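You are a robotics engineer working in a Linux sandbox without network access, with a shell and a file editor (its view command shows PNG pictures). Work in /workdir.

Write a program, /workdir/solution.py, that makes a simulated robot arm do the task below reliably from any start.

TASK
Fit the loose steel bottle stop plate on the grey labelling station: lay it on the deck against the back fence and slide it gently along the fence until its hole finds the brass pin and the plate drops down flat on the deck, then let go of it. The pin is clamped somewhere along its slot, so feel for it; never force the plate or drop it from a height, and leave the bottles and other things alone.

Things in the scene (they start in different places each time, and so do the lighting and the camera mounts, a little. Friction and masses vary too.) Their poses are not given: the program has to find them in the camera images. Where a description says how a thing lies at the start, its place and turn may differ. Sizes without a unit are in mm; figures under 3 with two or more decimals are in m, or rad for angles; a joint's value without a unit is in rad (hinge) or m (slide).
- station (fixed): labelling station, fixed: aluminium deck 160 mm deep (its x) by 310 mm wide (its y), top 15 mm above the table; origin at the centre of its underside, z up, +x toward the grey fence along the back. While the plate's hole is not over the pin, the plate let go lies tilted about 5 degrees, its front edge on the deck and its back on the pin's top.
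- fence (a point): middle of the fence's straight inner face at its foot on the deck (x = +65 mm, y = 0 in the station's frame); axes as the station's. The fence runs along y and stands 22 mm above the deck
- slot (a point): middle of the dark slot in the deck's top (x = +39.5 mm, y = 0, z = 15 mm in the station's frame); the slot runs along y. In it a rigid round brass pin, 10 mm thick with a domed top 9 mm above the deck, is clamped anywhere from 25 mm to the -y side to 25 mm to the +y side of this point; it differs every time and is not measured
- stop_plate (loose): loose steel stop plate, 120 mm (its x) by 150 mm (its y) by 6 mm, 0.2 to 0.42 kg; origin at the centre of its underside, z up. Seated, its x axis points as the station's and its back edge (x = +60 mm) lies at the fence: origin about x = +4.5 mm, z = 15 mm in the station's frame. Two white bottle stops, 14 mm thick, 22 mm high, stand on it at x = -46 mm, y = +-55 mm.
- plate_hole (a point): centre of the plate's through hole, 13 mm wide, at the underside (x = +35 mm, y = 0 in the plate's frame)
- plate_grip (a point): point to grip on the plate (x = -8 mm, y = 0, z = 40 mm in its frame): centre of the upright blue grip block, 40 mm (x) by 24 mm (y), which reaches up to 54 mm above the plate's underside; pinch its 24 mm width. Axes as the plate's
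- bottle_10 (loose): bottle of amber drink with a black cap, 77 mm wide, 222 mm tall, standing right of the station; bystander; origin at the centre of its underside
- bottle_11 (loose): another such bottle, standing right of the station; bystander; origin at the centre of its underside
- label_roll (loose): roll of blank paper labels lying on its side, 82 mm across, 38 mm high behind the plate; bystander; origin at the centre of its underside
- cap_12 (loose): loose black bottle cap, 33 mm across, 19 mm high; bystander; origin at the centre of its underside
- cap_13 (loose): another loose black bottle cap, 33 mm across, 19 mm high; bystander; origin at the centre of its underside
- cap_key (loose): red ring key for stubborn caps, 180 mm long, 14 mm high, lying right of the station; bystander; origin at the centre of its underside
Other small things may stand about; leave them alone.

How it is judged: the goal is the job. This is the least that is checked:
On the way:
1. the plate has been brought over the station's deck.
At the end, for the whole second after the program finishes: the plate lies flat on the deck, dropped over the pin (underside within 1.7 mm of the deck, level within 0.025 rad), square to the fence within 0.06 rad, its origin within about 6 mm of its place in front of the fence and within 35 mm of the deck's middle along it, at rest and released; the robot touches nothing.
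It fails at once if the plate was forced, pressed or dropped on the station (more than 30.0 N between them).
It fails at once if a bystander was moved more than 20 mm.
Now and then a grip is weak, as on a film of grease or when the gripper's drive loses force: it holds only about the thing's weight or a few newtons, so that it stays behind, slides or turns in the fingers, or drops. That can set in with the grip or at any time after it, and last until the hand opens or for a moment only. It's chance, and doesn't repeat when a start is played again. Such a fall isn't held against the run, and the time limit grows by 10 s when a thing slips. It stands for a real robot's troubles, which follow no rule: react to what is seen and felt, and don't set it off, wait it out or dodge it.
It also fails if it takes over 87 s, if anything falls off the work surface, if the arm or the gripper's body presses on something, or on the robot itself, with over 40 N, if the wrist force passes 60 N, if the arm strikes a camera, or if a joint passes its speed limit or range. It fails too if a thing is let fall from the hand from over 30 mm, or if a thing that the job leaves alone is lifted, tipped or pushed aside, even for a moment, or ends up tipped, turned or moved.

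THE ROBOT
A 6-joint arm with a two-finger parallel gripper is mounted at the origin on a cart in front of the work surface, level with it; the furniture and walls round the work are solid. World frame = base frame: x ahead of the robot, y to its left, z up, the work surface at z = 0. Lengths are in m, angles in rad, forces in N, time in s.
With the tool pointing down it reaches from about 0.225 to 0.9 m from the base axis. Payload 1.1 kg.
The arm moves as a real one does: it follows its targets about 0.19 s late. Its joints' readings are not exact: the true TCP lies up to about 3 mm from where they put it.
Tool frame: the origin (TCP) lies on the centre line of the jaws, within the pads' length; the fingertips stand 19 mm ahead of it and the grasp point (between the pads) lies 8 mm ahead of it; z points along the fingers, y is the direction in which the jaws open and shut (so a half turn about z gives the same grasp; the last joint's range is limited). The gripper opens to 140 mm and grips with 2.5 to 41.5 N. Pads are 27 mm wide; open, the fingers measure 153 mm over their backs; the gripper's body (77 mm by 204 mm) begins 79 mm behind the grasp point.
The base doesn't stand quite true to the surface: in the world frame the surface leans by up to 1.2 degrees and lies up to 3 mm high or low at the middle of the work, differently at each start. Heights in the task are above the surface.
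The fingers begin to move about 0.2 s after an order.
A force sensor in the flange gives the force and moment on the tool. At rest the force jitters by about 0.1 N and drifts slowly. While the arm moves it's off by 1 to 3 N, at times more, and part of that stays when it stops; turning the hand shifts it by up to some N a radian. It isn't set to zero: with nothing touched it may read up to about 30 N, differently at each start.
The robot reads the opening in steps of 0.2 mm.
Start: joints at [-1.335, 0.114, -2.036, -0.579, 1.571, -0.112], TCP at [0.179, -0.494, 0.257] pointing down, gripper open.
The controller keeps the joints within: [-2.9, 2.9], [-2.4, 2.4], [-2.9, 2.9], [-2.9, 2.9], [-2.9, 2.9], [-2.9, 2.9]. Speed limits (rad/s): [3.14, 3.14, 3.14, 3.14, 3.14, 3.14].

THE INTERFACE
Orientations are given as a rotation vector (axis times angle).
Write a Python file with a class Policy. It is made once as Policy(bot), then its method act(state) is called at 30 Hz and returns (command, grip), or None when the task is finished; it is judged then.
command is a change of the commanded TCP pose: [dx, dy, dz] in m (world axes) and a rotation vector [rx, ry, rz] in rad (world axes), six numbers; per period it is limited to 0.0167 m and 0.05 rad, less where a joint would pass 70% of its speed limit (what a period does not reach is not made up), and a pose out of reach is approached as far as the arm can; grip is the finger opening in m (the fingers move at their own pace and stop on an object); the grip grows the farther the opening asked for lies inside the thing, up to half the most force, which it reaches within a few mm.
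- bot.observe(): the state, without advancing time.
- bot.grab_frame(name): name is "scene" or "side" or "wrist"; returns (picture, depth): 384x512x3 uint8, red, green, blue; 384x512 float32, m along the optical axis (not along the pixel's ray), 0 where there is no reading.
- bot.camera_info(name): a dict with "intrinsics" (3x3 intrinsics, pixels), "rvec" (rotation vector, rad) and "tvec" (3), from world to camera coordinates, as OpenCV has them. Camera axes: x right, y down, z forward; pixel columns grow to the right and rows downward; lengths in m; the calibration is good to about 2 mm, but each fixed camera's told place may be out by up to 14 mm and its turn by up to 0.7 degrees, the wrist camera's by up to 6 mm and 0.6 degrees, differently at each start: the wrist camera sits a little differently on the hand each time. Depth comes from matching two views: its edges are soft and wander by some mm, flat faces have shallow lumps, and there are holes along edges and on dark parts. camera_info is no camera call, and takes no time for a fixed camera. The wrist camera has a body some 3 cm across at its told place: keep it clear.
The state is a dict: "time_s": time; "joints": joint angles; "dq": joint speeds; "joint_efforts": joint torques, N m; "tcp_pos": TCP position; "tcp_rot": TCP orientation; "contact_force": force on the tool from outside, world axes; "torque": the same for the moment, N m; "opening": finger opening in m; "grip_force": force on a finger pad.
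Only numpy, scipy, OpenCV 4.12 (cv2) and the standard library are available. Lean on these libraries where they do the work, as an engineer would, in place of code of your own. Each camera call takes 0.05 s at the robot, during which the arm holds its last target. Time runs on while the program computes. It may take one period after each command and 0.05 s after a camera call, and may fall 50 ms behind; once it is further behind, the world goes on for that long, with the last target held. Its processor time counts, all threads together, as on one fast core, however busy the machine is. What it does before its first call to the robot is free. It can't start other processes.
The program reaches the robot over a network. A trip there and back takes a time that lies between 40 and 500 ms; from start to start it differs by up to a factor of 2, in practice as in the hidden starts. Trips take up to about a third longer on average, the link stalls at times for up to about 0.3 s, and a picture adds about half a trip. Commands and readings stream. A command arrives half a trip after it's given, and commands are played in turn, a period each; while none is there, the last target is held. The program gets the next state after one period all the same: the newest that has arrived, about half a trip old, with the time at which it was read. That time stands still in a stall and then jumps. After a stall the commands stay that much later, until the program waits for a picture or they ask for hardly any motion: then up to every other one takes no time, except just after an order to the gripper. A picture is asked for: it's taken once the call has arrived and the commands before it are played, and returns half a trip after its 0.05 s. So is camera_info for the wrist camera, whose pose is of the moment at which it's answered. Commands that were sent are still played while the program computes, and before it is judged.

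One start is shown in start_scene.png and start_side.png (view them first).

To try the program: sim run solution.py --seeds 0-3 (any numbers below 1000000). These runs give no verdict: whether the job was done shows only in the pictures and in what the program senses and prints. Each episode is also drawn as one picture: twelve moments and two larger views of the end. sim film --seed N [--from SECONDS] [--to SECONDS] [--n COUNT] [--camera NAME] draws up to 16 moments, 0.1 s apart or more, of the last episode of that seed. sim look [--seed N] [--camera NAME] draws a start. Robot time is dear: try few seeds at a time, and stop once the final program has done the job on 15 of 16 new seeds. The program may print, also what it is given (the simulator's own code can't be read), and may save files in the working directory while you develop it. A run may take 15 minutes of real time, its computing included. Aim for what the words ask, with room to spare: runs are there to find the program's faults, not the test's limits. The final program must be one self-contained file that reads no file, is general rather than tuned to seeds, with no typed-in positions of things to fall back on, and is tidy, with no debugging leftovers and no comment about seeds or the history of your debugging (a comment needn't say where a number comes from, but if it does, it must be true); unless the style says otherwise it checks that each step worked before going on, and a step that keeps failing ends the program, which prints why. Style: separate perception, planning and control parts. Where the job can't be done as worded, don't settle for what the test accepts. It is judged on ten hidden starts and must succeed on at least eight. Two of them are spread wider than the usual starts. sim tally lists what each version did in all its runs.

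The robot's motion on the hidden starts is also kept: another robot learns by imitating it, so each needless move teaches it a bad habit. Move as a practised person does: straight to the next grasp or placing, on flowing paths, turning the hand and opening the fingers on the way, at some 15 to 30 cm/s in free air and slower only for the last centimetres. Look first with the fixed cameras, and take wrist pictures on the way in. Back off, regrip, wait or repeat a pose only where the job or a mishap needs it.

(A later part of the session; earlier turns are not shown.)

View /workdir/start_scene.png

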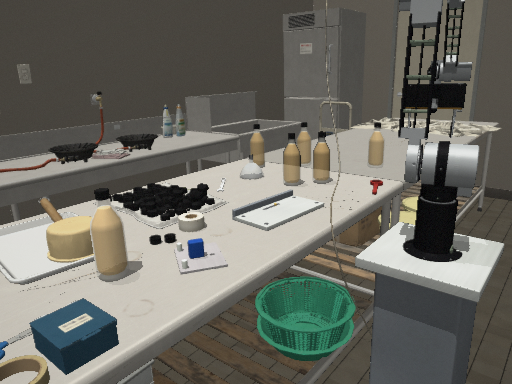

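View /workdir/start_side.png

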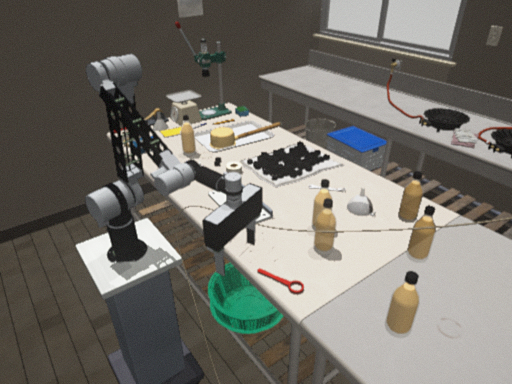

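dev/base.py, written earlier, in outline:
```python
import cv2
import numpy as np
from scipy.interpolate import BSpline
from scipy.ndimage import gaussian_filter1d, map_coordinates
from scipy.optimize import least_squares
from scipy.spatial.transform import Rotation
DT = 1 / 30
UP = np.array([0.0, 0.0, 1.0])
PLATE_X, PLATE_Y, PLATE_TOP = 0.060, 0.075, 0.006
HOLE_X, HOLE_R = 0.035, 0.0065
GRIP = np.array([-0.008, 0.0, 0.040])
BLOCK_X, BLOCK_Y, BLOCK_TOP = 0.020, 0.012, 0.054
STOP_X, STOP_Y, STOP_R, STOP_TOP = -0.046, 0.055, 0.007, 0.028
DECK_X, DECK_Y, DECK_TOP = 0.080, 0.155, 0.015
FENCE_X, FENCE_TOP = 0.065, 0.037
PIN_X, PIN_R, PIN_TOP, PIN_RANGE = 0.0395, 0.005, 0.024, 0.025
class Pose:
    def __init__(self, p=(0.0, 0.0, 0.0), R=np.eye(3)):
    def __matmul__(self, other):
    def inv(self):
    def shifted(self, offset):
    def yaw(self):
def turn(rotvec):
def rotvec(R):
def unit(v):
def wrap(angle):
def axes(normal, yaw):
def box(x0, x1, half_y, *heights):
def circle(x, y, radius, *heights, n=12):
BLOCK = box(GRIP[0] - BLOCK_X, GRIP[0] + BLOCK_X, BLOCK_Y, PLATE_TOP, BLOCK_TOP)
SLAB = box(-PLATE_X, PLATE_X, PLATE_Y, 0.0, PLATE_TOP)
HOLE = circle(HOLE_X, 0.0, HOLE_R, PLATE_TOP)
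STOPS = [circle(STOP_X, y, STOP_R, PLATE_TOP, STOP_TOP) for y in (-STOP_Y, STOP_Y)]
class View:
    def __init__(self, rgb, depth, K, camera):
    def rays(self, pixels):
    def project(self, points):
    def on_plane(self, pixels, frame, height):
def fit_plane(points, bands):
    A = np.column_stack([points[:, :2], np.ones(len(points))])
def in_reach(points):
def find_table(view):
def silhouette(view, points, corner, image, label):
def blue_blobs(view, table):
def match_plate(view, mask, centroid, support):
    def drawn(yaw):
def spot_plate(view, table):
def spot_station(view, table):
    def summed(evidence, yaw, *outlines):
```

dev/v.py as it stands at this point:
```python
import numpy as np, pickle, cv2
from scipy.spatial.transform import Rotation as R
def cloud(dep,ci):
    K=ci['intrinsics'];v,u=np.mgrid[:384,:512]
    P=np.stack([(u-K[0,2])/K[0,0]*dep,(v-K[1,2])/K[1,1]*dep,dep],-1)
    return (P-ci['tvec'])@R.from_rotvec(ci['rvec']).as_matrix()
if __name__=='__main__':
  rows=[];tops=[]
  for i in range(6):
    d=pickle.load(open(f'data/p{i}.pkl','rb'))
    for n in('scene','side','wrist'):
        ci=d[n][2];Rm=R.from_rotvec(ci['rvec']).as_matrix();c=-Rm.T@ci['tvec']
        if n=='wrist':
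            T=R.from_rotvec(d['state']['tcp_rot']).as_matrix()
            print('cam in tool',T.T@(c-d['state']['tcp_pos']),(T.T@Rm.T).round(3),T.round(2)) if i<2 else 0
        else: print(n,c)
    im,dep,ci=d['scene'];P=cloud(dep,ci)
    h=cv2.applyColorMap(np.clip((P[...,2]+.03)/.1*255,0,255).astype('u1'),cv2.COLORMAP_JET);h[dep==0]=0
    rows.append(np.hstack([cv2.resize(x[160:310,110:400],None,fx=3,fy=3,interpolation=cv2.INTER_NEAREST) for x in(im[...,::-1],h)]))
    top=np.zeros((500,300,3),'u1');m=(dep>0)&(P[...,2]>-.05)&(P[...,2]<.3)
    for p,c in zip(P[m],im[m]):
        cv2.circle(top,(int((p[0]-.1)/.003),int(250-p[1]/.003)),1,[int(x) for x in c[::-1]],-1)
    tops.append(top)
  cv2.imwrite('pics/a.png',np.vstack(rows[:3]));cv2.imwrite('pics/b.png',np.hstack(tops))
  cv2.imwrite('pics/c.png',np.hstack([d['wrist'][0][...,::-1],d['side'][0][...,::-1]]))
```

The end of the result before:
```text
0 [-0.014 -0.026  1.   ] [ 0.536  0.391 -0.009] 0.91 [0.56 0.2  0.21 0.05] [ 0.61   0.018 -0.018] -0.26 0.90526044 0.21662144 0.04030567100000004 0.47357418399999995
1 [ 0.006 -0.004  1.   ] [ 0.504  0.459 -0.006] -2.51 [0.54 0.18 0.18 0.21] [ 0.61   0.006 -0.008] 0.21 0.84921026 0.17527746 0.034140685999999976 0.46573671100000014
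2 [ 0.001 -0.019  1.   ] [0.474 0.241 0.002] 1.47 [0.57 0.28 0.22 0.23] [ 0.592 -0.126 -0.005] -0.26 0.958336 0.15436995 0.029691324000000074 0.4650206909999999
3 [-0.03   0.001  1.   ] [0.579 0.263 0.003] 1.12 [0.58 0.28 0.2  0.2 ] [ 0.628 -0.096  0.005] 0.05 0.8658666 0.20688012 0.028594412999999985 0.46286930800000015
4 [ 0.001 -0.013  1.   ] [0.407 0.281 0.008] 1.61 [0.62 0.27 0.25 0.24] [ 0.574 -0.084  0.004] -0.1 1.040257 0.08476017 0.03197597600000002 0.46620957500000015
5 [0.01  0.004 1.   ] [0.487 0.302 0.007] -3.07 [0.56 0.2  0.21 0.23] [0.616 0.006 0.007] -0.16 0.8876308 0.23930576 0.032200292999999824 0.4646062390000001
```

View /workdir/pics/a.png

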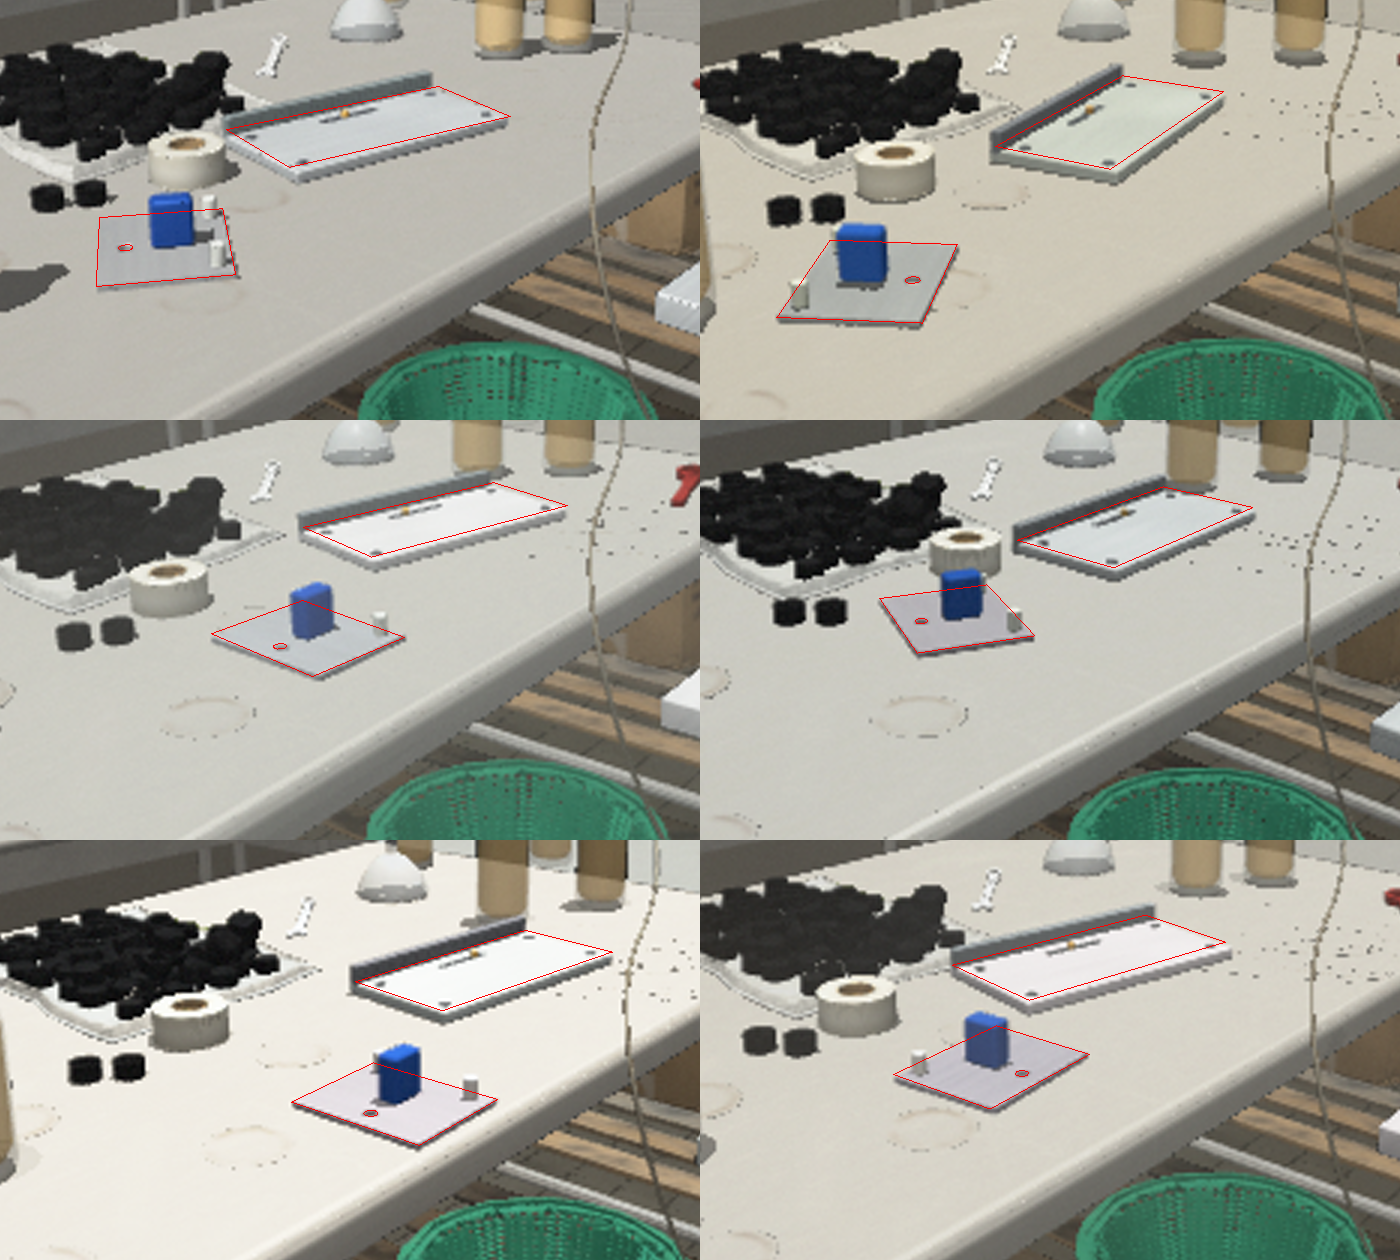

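```bash
cd /workdir; cat > dev/probe2_tail.py <<'E'

import pickle,os
DOWN=np.diag([1.,-1,-1])
def toR(c): return Rotation.from_euler('ZYX',c[3:]).as_matrix()@DOWN
class Policy:
    def __init__(s,bot):
        s.bot=bot;s.g=s.run();s.log=[];s.pics=[];s.grip=.14
    def act(s,st):
        s.st=st
        r=next(s.g,None)
        s.log.append(dict(st,cmd=s.c.copy(),g=s.grip))
        if r is None:
            i=len([f for f in os.listdir('/workdir/data') if f.startswith('q')])
            pickle.dump((s.log,s.pics),open(f'/workdir/data/q{i}.pkl','wb'))
        return r
    def pic(s,n):
        im,dep=s.bot.grab_frame(n);st=s.bot.observe();ci=s.bot.camera_info(n);s2=s.bot.observe()
        print(n,s.st['time_s'],st['time_s'],s2['time_s'],st['tcp_pos'],s2['tcp_pos'],s.c[:3])
        s.pics.append((im,dep,ci,st,s2));return View(im,dep,ci['intrinsics'],camera_pose(ci))
    def move(s,goal,T):
        a=s.c.copy();n=int(T*30)
        for k in range(1,n+1):
            u=k/n;c=a+(np.array(goal)-a)*(3*u*u-2*u**3)
            cmd=np.r_[c[:3]-s.c[:3],rotvec(toR(c)@toR(s.c).T)];s.c=c
            yield cmd,s.grip
    def run(s):
        s.c=np.r_[s.st['tcp_pos'],Rotation.from_matrix(turn(s.st['tcp_rot'])@DOWN).as_euler('ZYX')]
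        v=s.pic('scene');tb=find_table(v);pl=spot_plate(v,tb);sn=spot_station(v,tb)
        s.grip=.06
        yield from s.move([*(sn@[-.03,0,0])[:2],.17,sn.yaw,0,0],2.8)
        s.pic('wrist')
        g=pl@GRIP;q1=np.arctan2(g[1],g[0])-.1
        yield from s.move([*g[:2],.12,q1-wrap(q1-pl.yaw),0,0],3.8)
        v=s.pic('wrist');tb=find_table(v);pl=spot_plate(v,tb);g=pl@(GRIP+[0,0,.008]);y=q1-wrap(q1-pl.yaw)
        yield from s.move([*g,y,0,0],1)
        s.grip=0.01
        yield from s.move(s.c,1.5)
        s.pic('wrist')
        yield from s.move(s.c+[0,0,.06,0,0,0],.8)
        yield from s.move(s.c,.8)
        yield from s.move([*(sn@[-.045,0,0])[:2],s.c[2],sn.yaw,0,0],3.8)
        s.pic('wrist')
        yield from s.move(s.c,.8)
        yield from s.move(s.c-[0,0,.03,0,0,0],.8)
        s.pic('wrist')
        yield from s.move(s.c,.8)
        f0=s.st['contact_force'][2]
        for k in range(250):
            s.c[2]-=.00012
            yield np.r_[0,0,-.00012,0,0,0],s.grip
            if s.st['contact_force'][2]-f0>8:break
        yield from s.move(s.c,1)
        yield from s.move(s.c+[0,.01,0,0,0,0],2)
        yield from s.move(s.c,1)
        s.pic('wrist')
        s.grip=.06
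        yield from s.move(s.c,1)
E
cat dev/base.py dev/probe2_tail.py > dev/probe2.py; sim run dev/probe2.py --seeds 3-5
cat > dev/t2.py <<'E'
import pickle
from base import *
rows=[]
for i in range(3):
    log,pics=pickle.load(open(f'data/q{i}.pkl','rb'))
    rows.append(np.hstack([pics[k][0][...,::-1] for k in(1,2,4,5)]))
r=[]
for k in(1,2,4,5):
    im,dep,ci=pics[k][:3];v=View(im,dep,ci['intrinsics'],camera_pose(ci))
    h=cv2.applyColorMap(np.clip((v.points[...,2]+.01)/.1*255,0,255).astype('u1'),cv2.COLORMAP_JET);h[dep==0]=0;r.append(h)
cv2.imwrite('pics/a.png',np.vstack(rows+[np.hstack(r)]))
E
python3 dev/t2.py
```

View /workdir/pics/a.png

```text
seed 3: ran (34.5 s, 0.28 s of it while the program computed)
  peaks (forces smoothed over 0.04 s; joint_speed as a share of its limit): {'wrist_N': 16.47, 'joint_speed': 0.47}
  printed:
    scene 0.0 0.2583 0.2583 [ 0.17877327 -0.49283315  0.25670975] [ 0.17877327 -0.49283315  0.25670975] [ 0.17877975 -0.49283343  0.25671076]
    wrist 3.25 3.6583 3.875 [ 0.59626527 -0.09978688  0.17104551] [ 0.59762324 -0.09873323  0.17100264] [ 0.59777328 -0.09757006  0.17      ]
    wrist 7.6667 8.0917 8.3333 [0.5749955  0.25398715 0.12086967] [0.57496522 0.25459869 0.12080577] [0.57476455 0.25548281 0.12      ]
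    wrist 10.9 11.2583 11.4833 [0.57100077 0.24736373 0.05066425] [0.57101585 0.24735949 0.05067218] [0.57045291 0.24783799 0.04941026]
    wrist 16.9083 17.475 17.7417 [ 0.58286148 -0.09822364  0.11053327] [ 0.58294164 -0.09886323  0.11021144] [ 0.58280048 -0.09835509  0.10941026]
    wrist 19.3083 19.75 19.9583 [ 0.58282375 -0.09902076  0.08077087] [ 0.58311219 -0.09909565  0.08052123] [ 0.58280048 -0.09835509  0.07941026]
    wrist 31.3667 31.75 31.975 [ 0.58449329 -0.0926515   0.0580518 ] [ 0.58449343 -0.09264978  0.05805407] [ 0.58280048 -0.08835509  0.05565026]
seed 4: ran (30.82 s, 0.27 s of it while the program computed)
  peaks (forces smoothed over 0.04 s; joint_speed as a share of its limit): {'wrist_N': 11.22, 'joint_speed': 0.35}
  printed:
    scene 0.0 0.2333 0.2333 [ 0.17876292 -0.49284234  0.25636767] [ 0.17876292 -0.49284234  0.25636767] [ 0.17876198 -0.49284847  0.25637072]
    wrist 3.2333 3.6083 3.7833 [0.58453857 0.00781237 0.17146071] [0.58605865 0.00936519 0.17133789] [0.58633821 0.01069294 0.17      ]
    wrist 7.5833 8.0833 8.2667 [0.49563024 0.30116115 0.12095396] [0.49577128 0.30164104 0.12104297] [0.49568007 0.30254405 0.12      ]
    wrist 10.825 11.1417 11.3167 [0.49984217 0.29948317 0.04682667] [0.49984755 0.299482   0.04682335] [0.49942026 0.30004124 0.04527223]
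    wrist 16.725 17.0917 17.2917 [0.57140361 0.01311094 0.10675164] [0.57159612 0.0125562  0.1064424 ] [0.57152356 0.01303944 0.10527223]
    wrist 18.8917 19.2167 19.4 [0.57151672 0.01236296 0.07752369] [0.57180606 0.01234262 0.07673563] [0.57152356 0.01303944 0.07527223]
    wrist 27.8 28.125 28.3167 [0.57345962 0.01953457 0.06533413] [0.57345896 0.01952863 0.06533683] [0.57152356 0.02303944 0.06231223]
seed 5: ran (31.59 s, 0.29 s of it while the program computed)
  peaks (forces smoothed over 0.04 s; joint_speed as a share of its limit): {'wrist_N': 16.01, 'joint_speed': 0.2}
  printed:
    scene 0.0 0.1167 0.1167 [ 0.17876364 -0.49282906  0.2567054 ] [ 0.17876364 -0.49282906  0.2567054 ] [ 0.17877105 -0.4928352   0.25671272]
    wrist 3.2083 3.4917 3.625 [ 0.54204099 -0.08385189  0.17117503] [ 0.54362707 -0.08227322  0.17092278] [ 0.54416236 -0.08085766  0.17      ]
    wrist 7.425 7.7583 7.8917 [0.4080347  0.27043669 0.12088599] [0.40776603 0.27115964 0.1208048 ] [0.40746313 0.27218719 0.12      ]
    wrist 10.4583 10.7083 10.85 [0.39829195 0.27062393 0.05039239] [0.39829178 0.2706277  0.05038992] [0.39787067 0.27113597 0.04915217]
    wrist 16.2583 16.5917 16.725 [ 0.52899571 -0.0788582   0.10988506] [ 0.52926382 -0.07961958  0.10988762] [ 0.52924457 -0.07928986  0.10915217]
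    wrist 18.3167 18.5917 18.7417 [ 0.52922917 -0.07994653  0.08106373] [ 0.52945204 -0.08001524  0.08025762] [ 0.52924457 -0.07928986  0.07915217]
    wrist 28.75 29.0083 29.1417 [ 0.53022181 -0.07391745  0.06241771] [ 0.53021574 -0.07391819  0.06241107] [ 0.52924457 -0.06928986  0.06043217]
seed 3 drawn, picture: /workdir/pics/film_9_3.png
seed 4 drawn, picture: /workdir/pics/film_9_4.png
seed 5 drawn, picture: /workdir/pics/film_9_5.png
3 run
```

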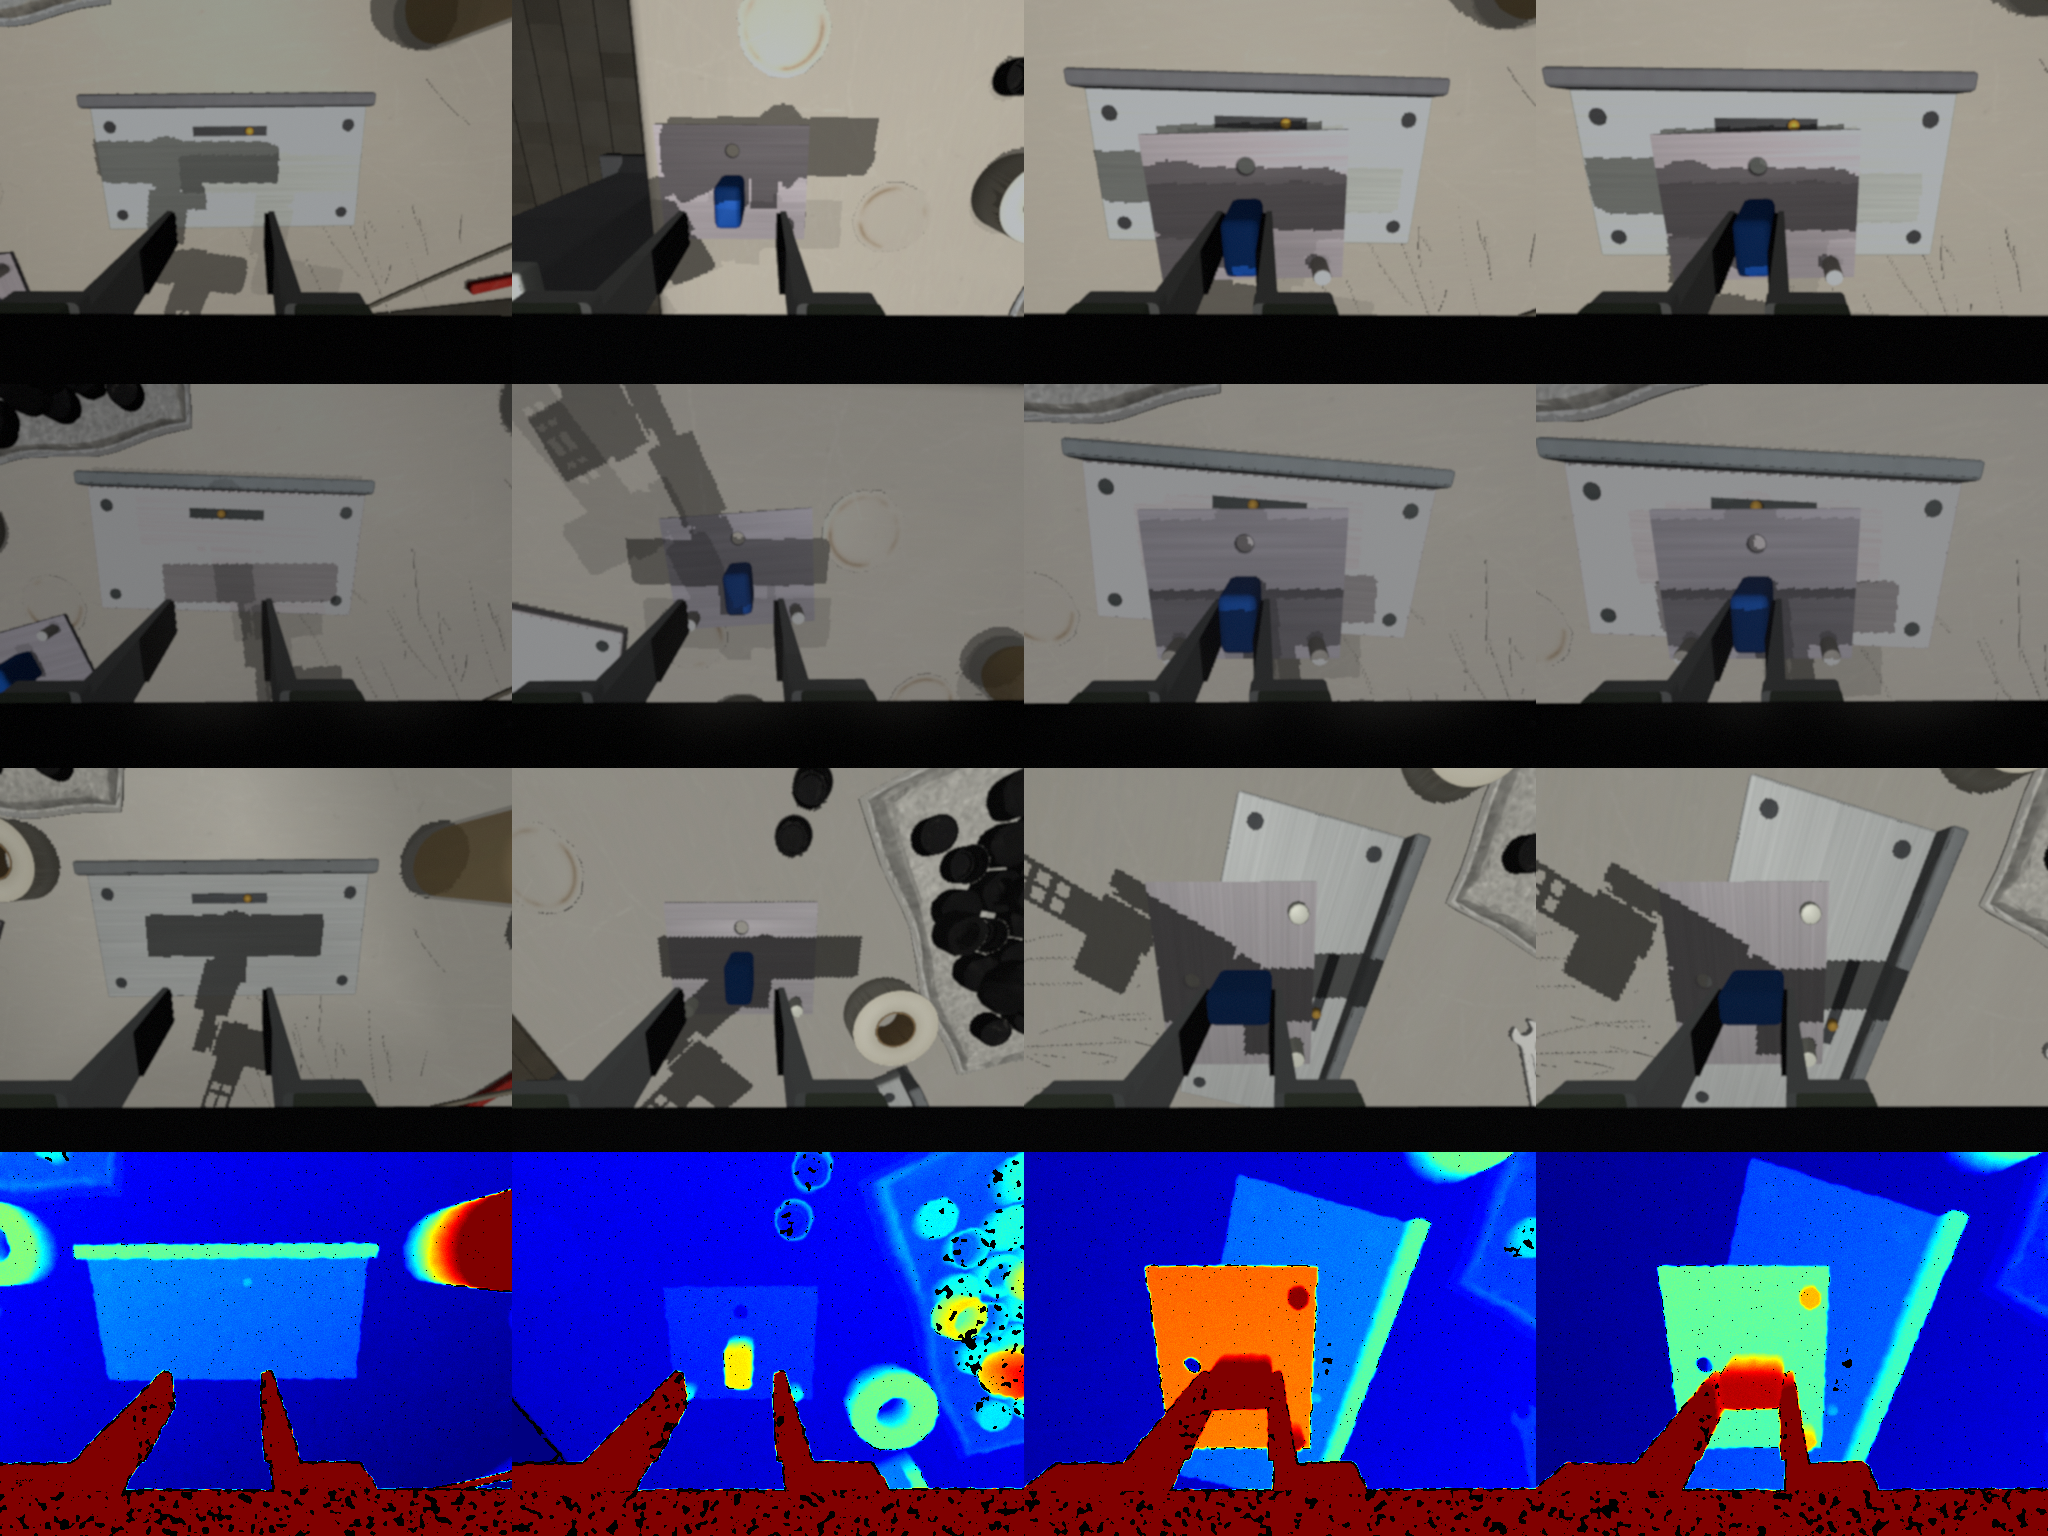

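```bash
cd /workdir; cat > dev/plot.py <<'E'
import numpy as np,cv2
def plot(t,panels,W=900,H=190):
    out=[]
    for name,Y in panels:
        Y=np.array(Y,float).reshape(len(t),-1);I=np.full((H,W,3),255,'u1');lo,hi=np.nanmin(Y),np.nanmax(Y)+1e-6
        X=lambda x:50+(x-t[0])/(t[-1]-t[0])*(W-55);Z=lambda y:H-15-(y-lo)/(hi-lo)*(H-25)
        for s in np.arange(np.ceil(t[0]),t[-1],1 if t[-1]-t[0]<25 else 2):
            cv2.line(I,(int(X(s)),0),(int(X(s)),H),(225,)*3);cv2.putText(I,'%d'%s,(int(X(s)),H-3),0,.35,(0,0,0))
        st=10**np.floor(np.log10((hi-lo)/2));st*=1 if (hi-lo)/st<8 else 2
        for y in np.arange(np.ceil(lo/st),hi/st)*st:
            cv2.line(I,(50,int(Z(y))),(W,int(Z(y))),(225,)*3);cv2.putText(I,'%.3g'%y,(2,int(Z(y))+3),0,.35,(0,0,0))
        for k in range(Y.shape[1]):
            cv2.polylines(I,[np.c_[X(np.array(t)),Z(Y[:,k])].astype('i4')],False,[(0,0,220),(0,150,0),(220,0,0),(150,150,255),(130,220,130),(255,180,150)][k])
        cv2.putText(I,name,(60,14),0,.45,(0,0,0));out.append(I)
    return np.vstack(out)
E
cat > dev/t3.py <<'E'
import pickle
from base import *
from plot import plot
o=[]
for i in range(2):
    log,pics=pickle.load(open(f'data/q{i}.pkl','rb'));g=lambda k:np.array([l[k] for l in log]);t=g('time_s')
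    e=Rotation.from_matrix(Rotation.from_rotvec(g('tcp_rot')).as_matrix()@np.diag([1,-1,-1])).as_euler('ZYX')
    o.append(plot(t,[('F',g('contact_force')-g('contact_force')[0]),('T',g('torque')-g('torque')[0]),('z',np.c_[g('tcp_pos')[:,2],g('cmd')[:,2]].clip(0,.12)),('err',(g('tcp_pos')-g('cmd')[:,:3]).clip(-.005,.005)*1e3),('rot err',wrap(e-g('cmd')[:,3:]).clip(-.02,.02)),('open,gf',np.c_[g('opening').clip(0,.03)*1e3,g('grip_force')])],W=1000,H=230))
    print(g('opening')[-100],g('joints')[-1])
cv2.imwrite('pics/a.png',np.hstack(o))
ims=[]
for i in range(2):
    log,pics=pickle.load(open(f'data/q{i}.pkl','rb'))
    ims.append(np.hstack([cv2.resize(pics[k][0][50:320,100:360,::-1],None,fx=3.5,fy=3.5,interpolation=cv2.INTER_CUBIC) for k in(1,5)]))
cv2.imwrite('pics/b.png',np.vstack(ims))
E
python3 dev/t3.py
```

View /workdir/pics/a.png

View /workdir/pics/b.png

```text
0.023838 [-0.24147355  0.5315962  -2.18969118 -1.15314562  1.57085468 -0.13680671]
0.023838 [-0.06343263  0.57254701 -2.081453   -1.08547593  1.57037103  0.09357617]
```

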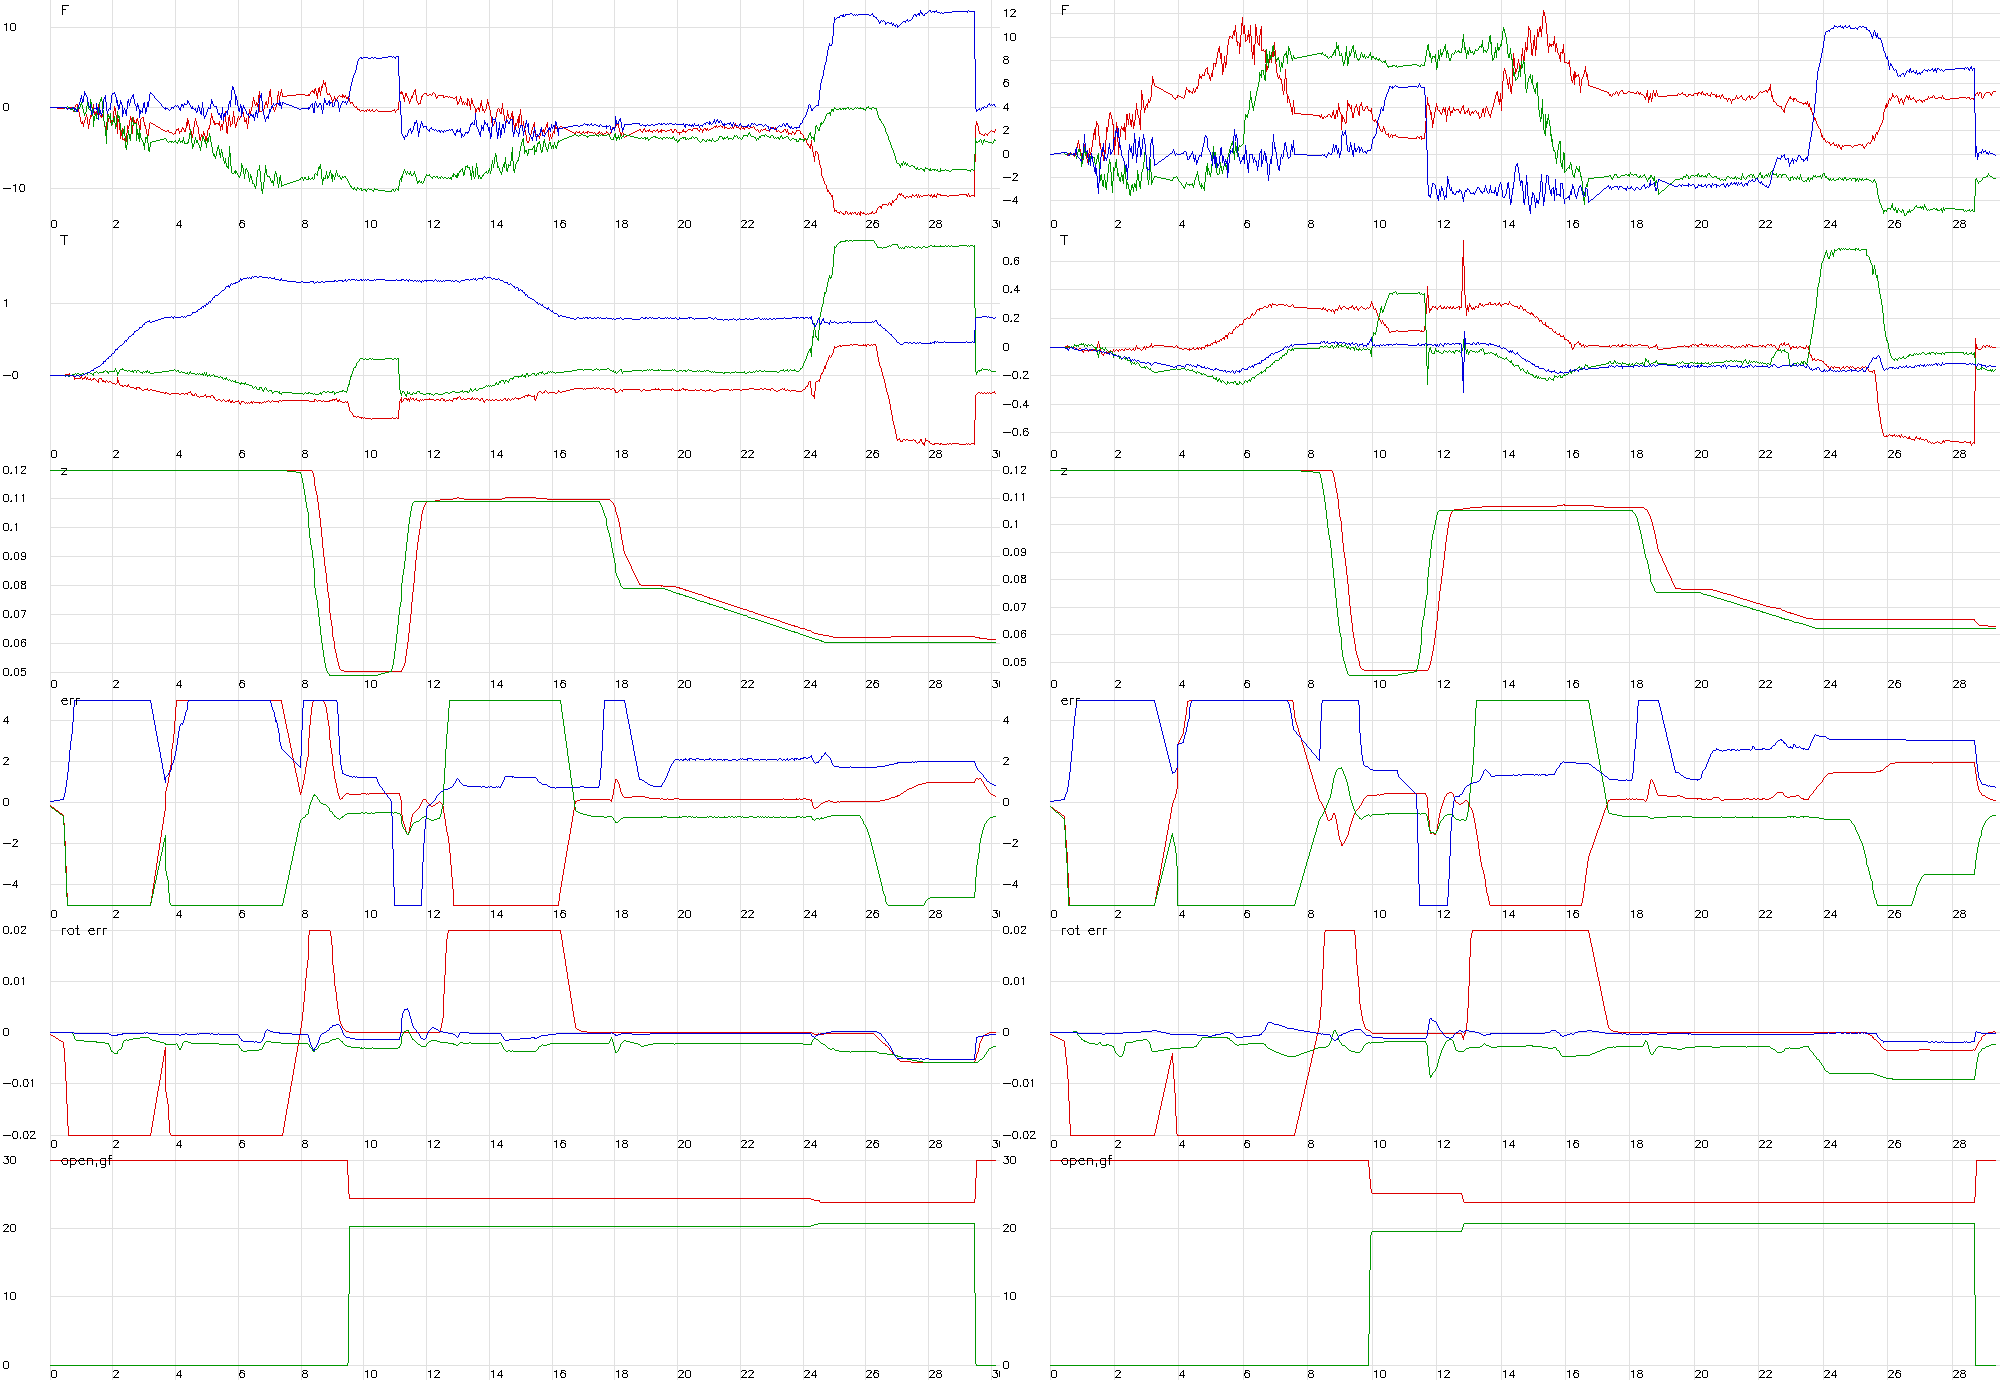

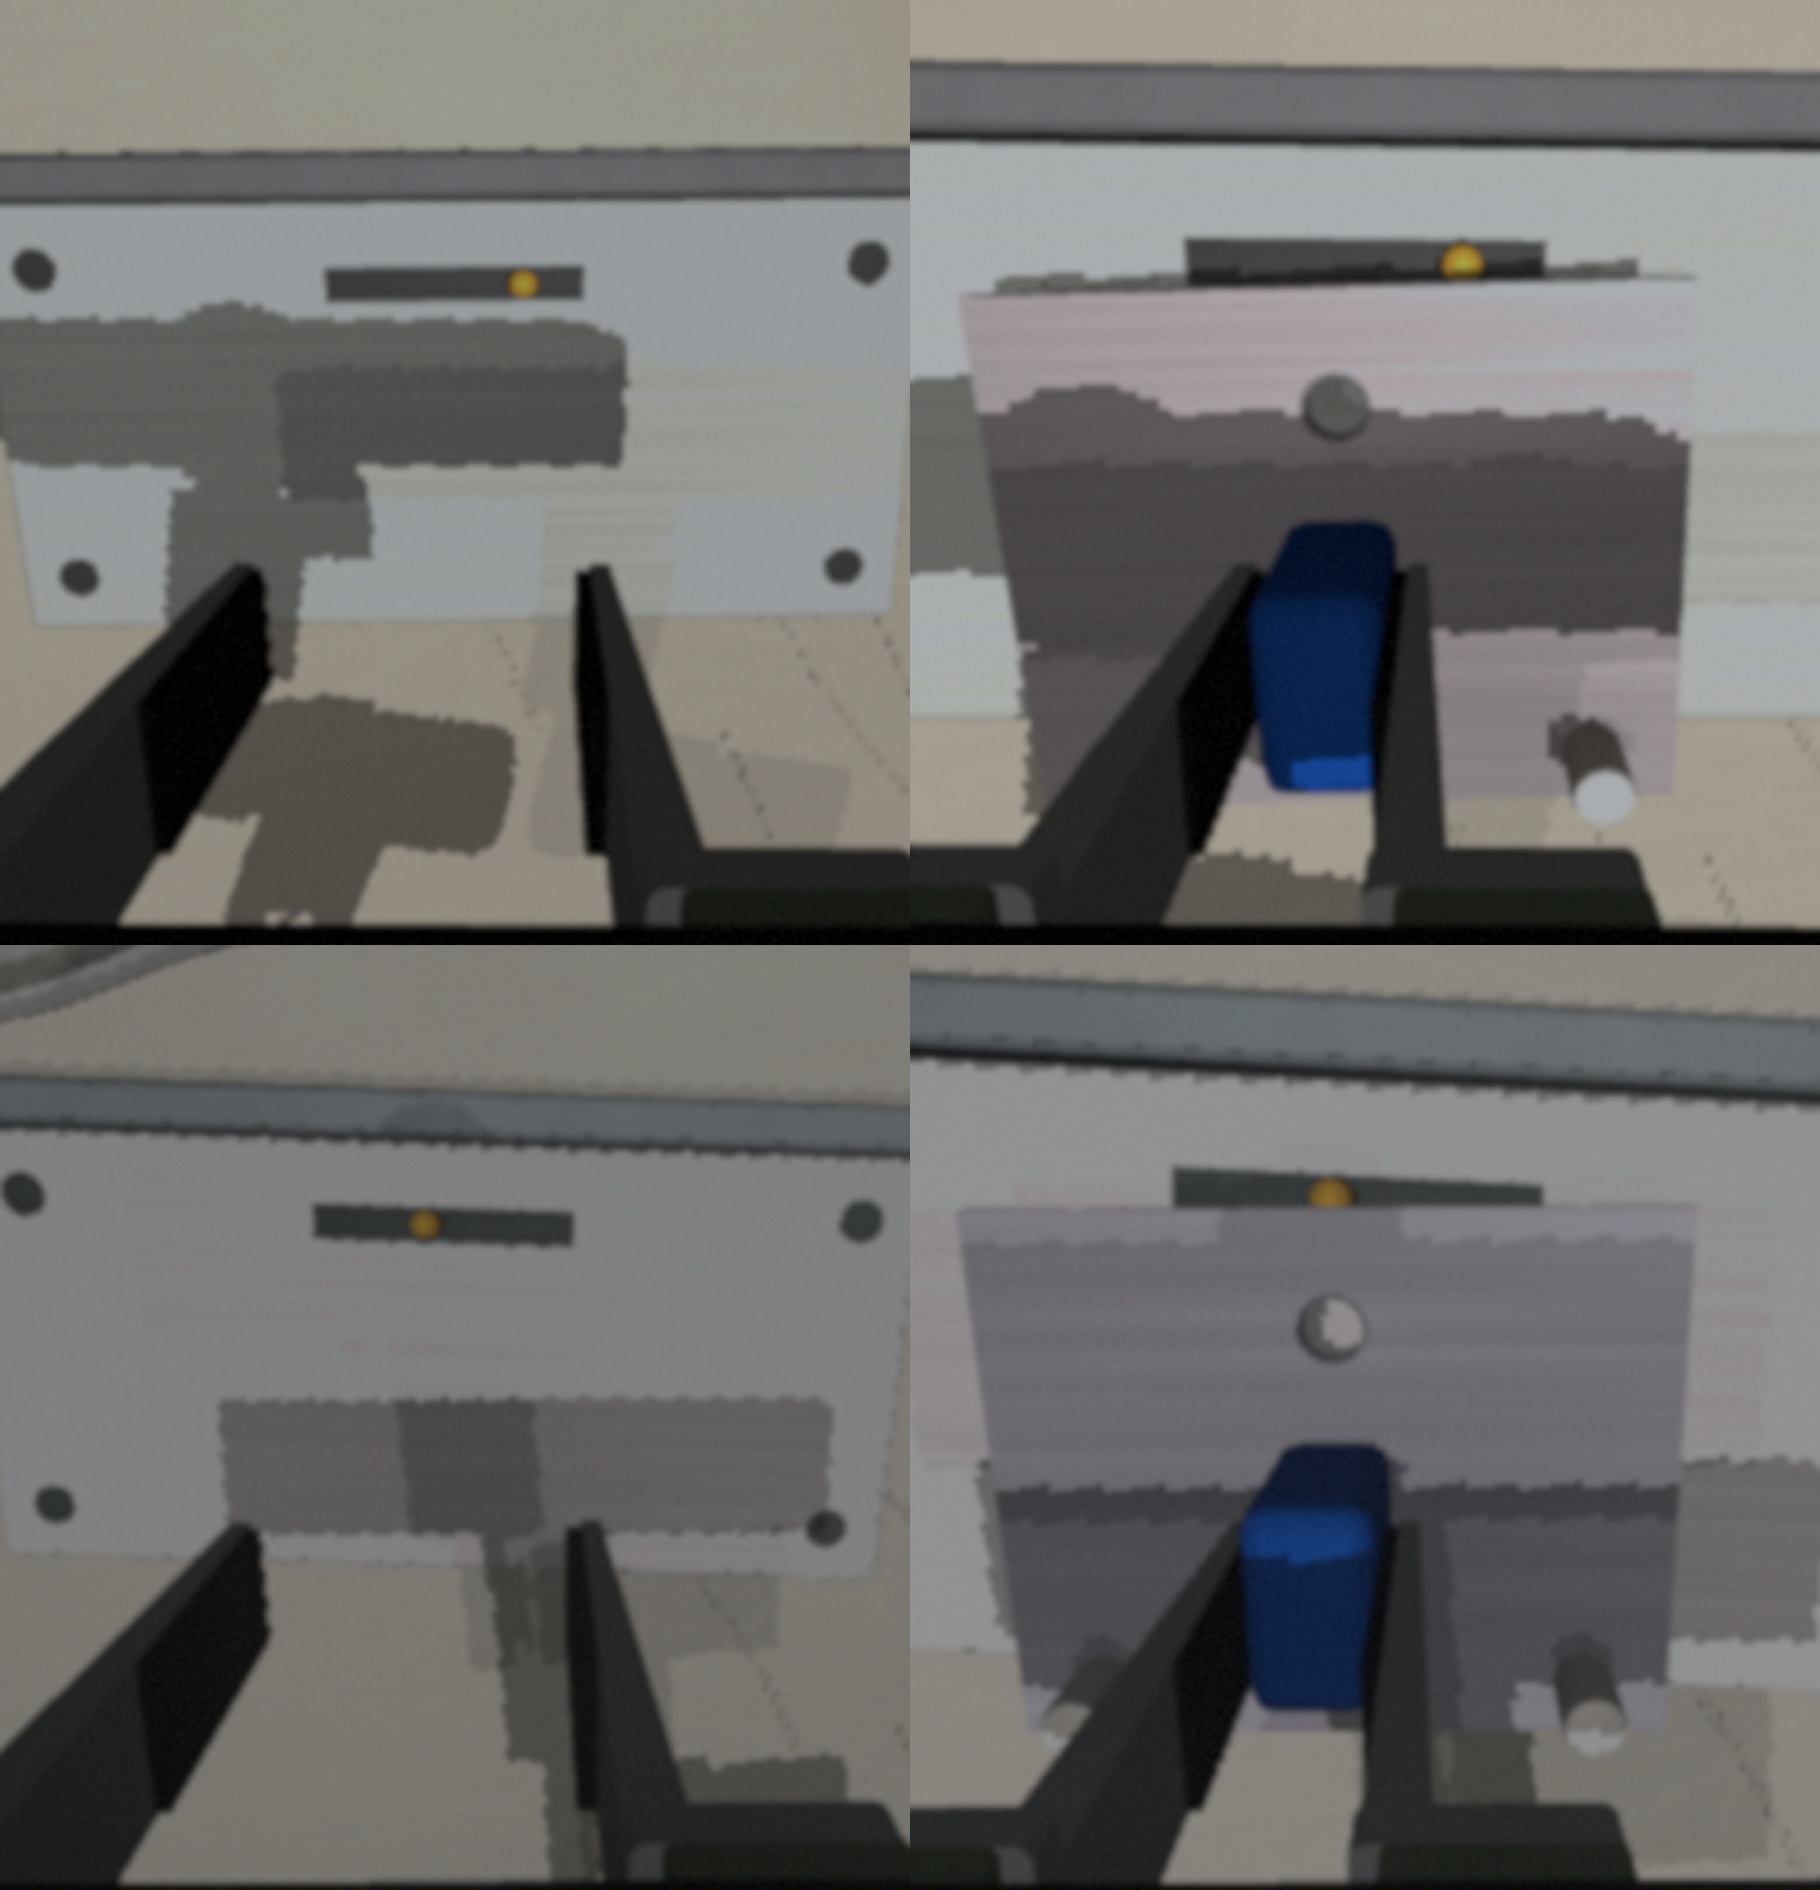

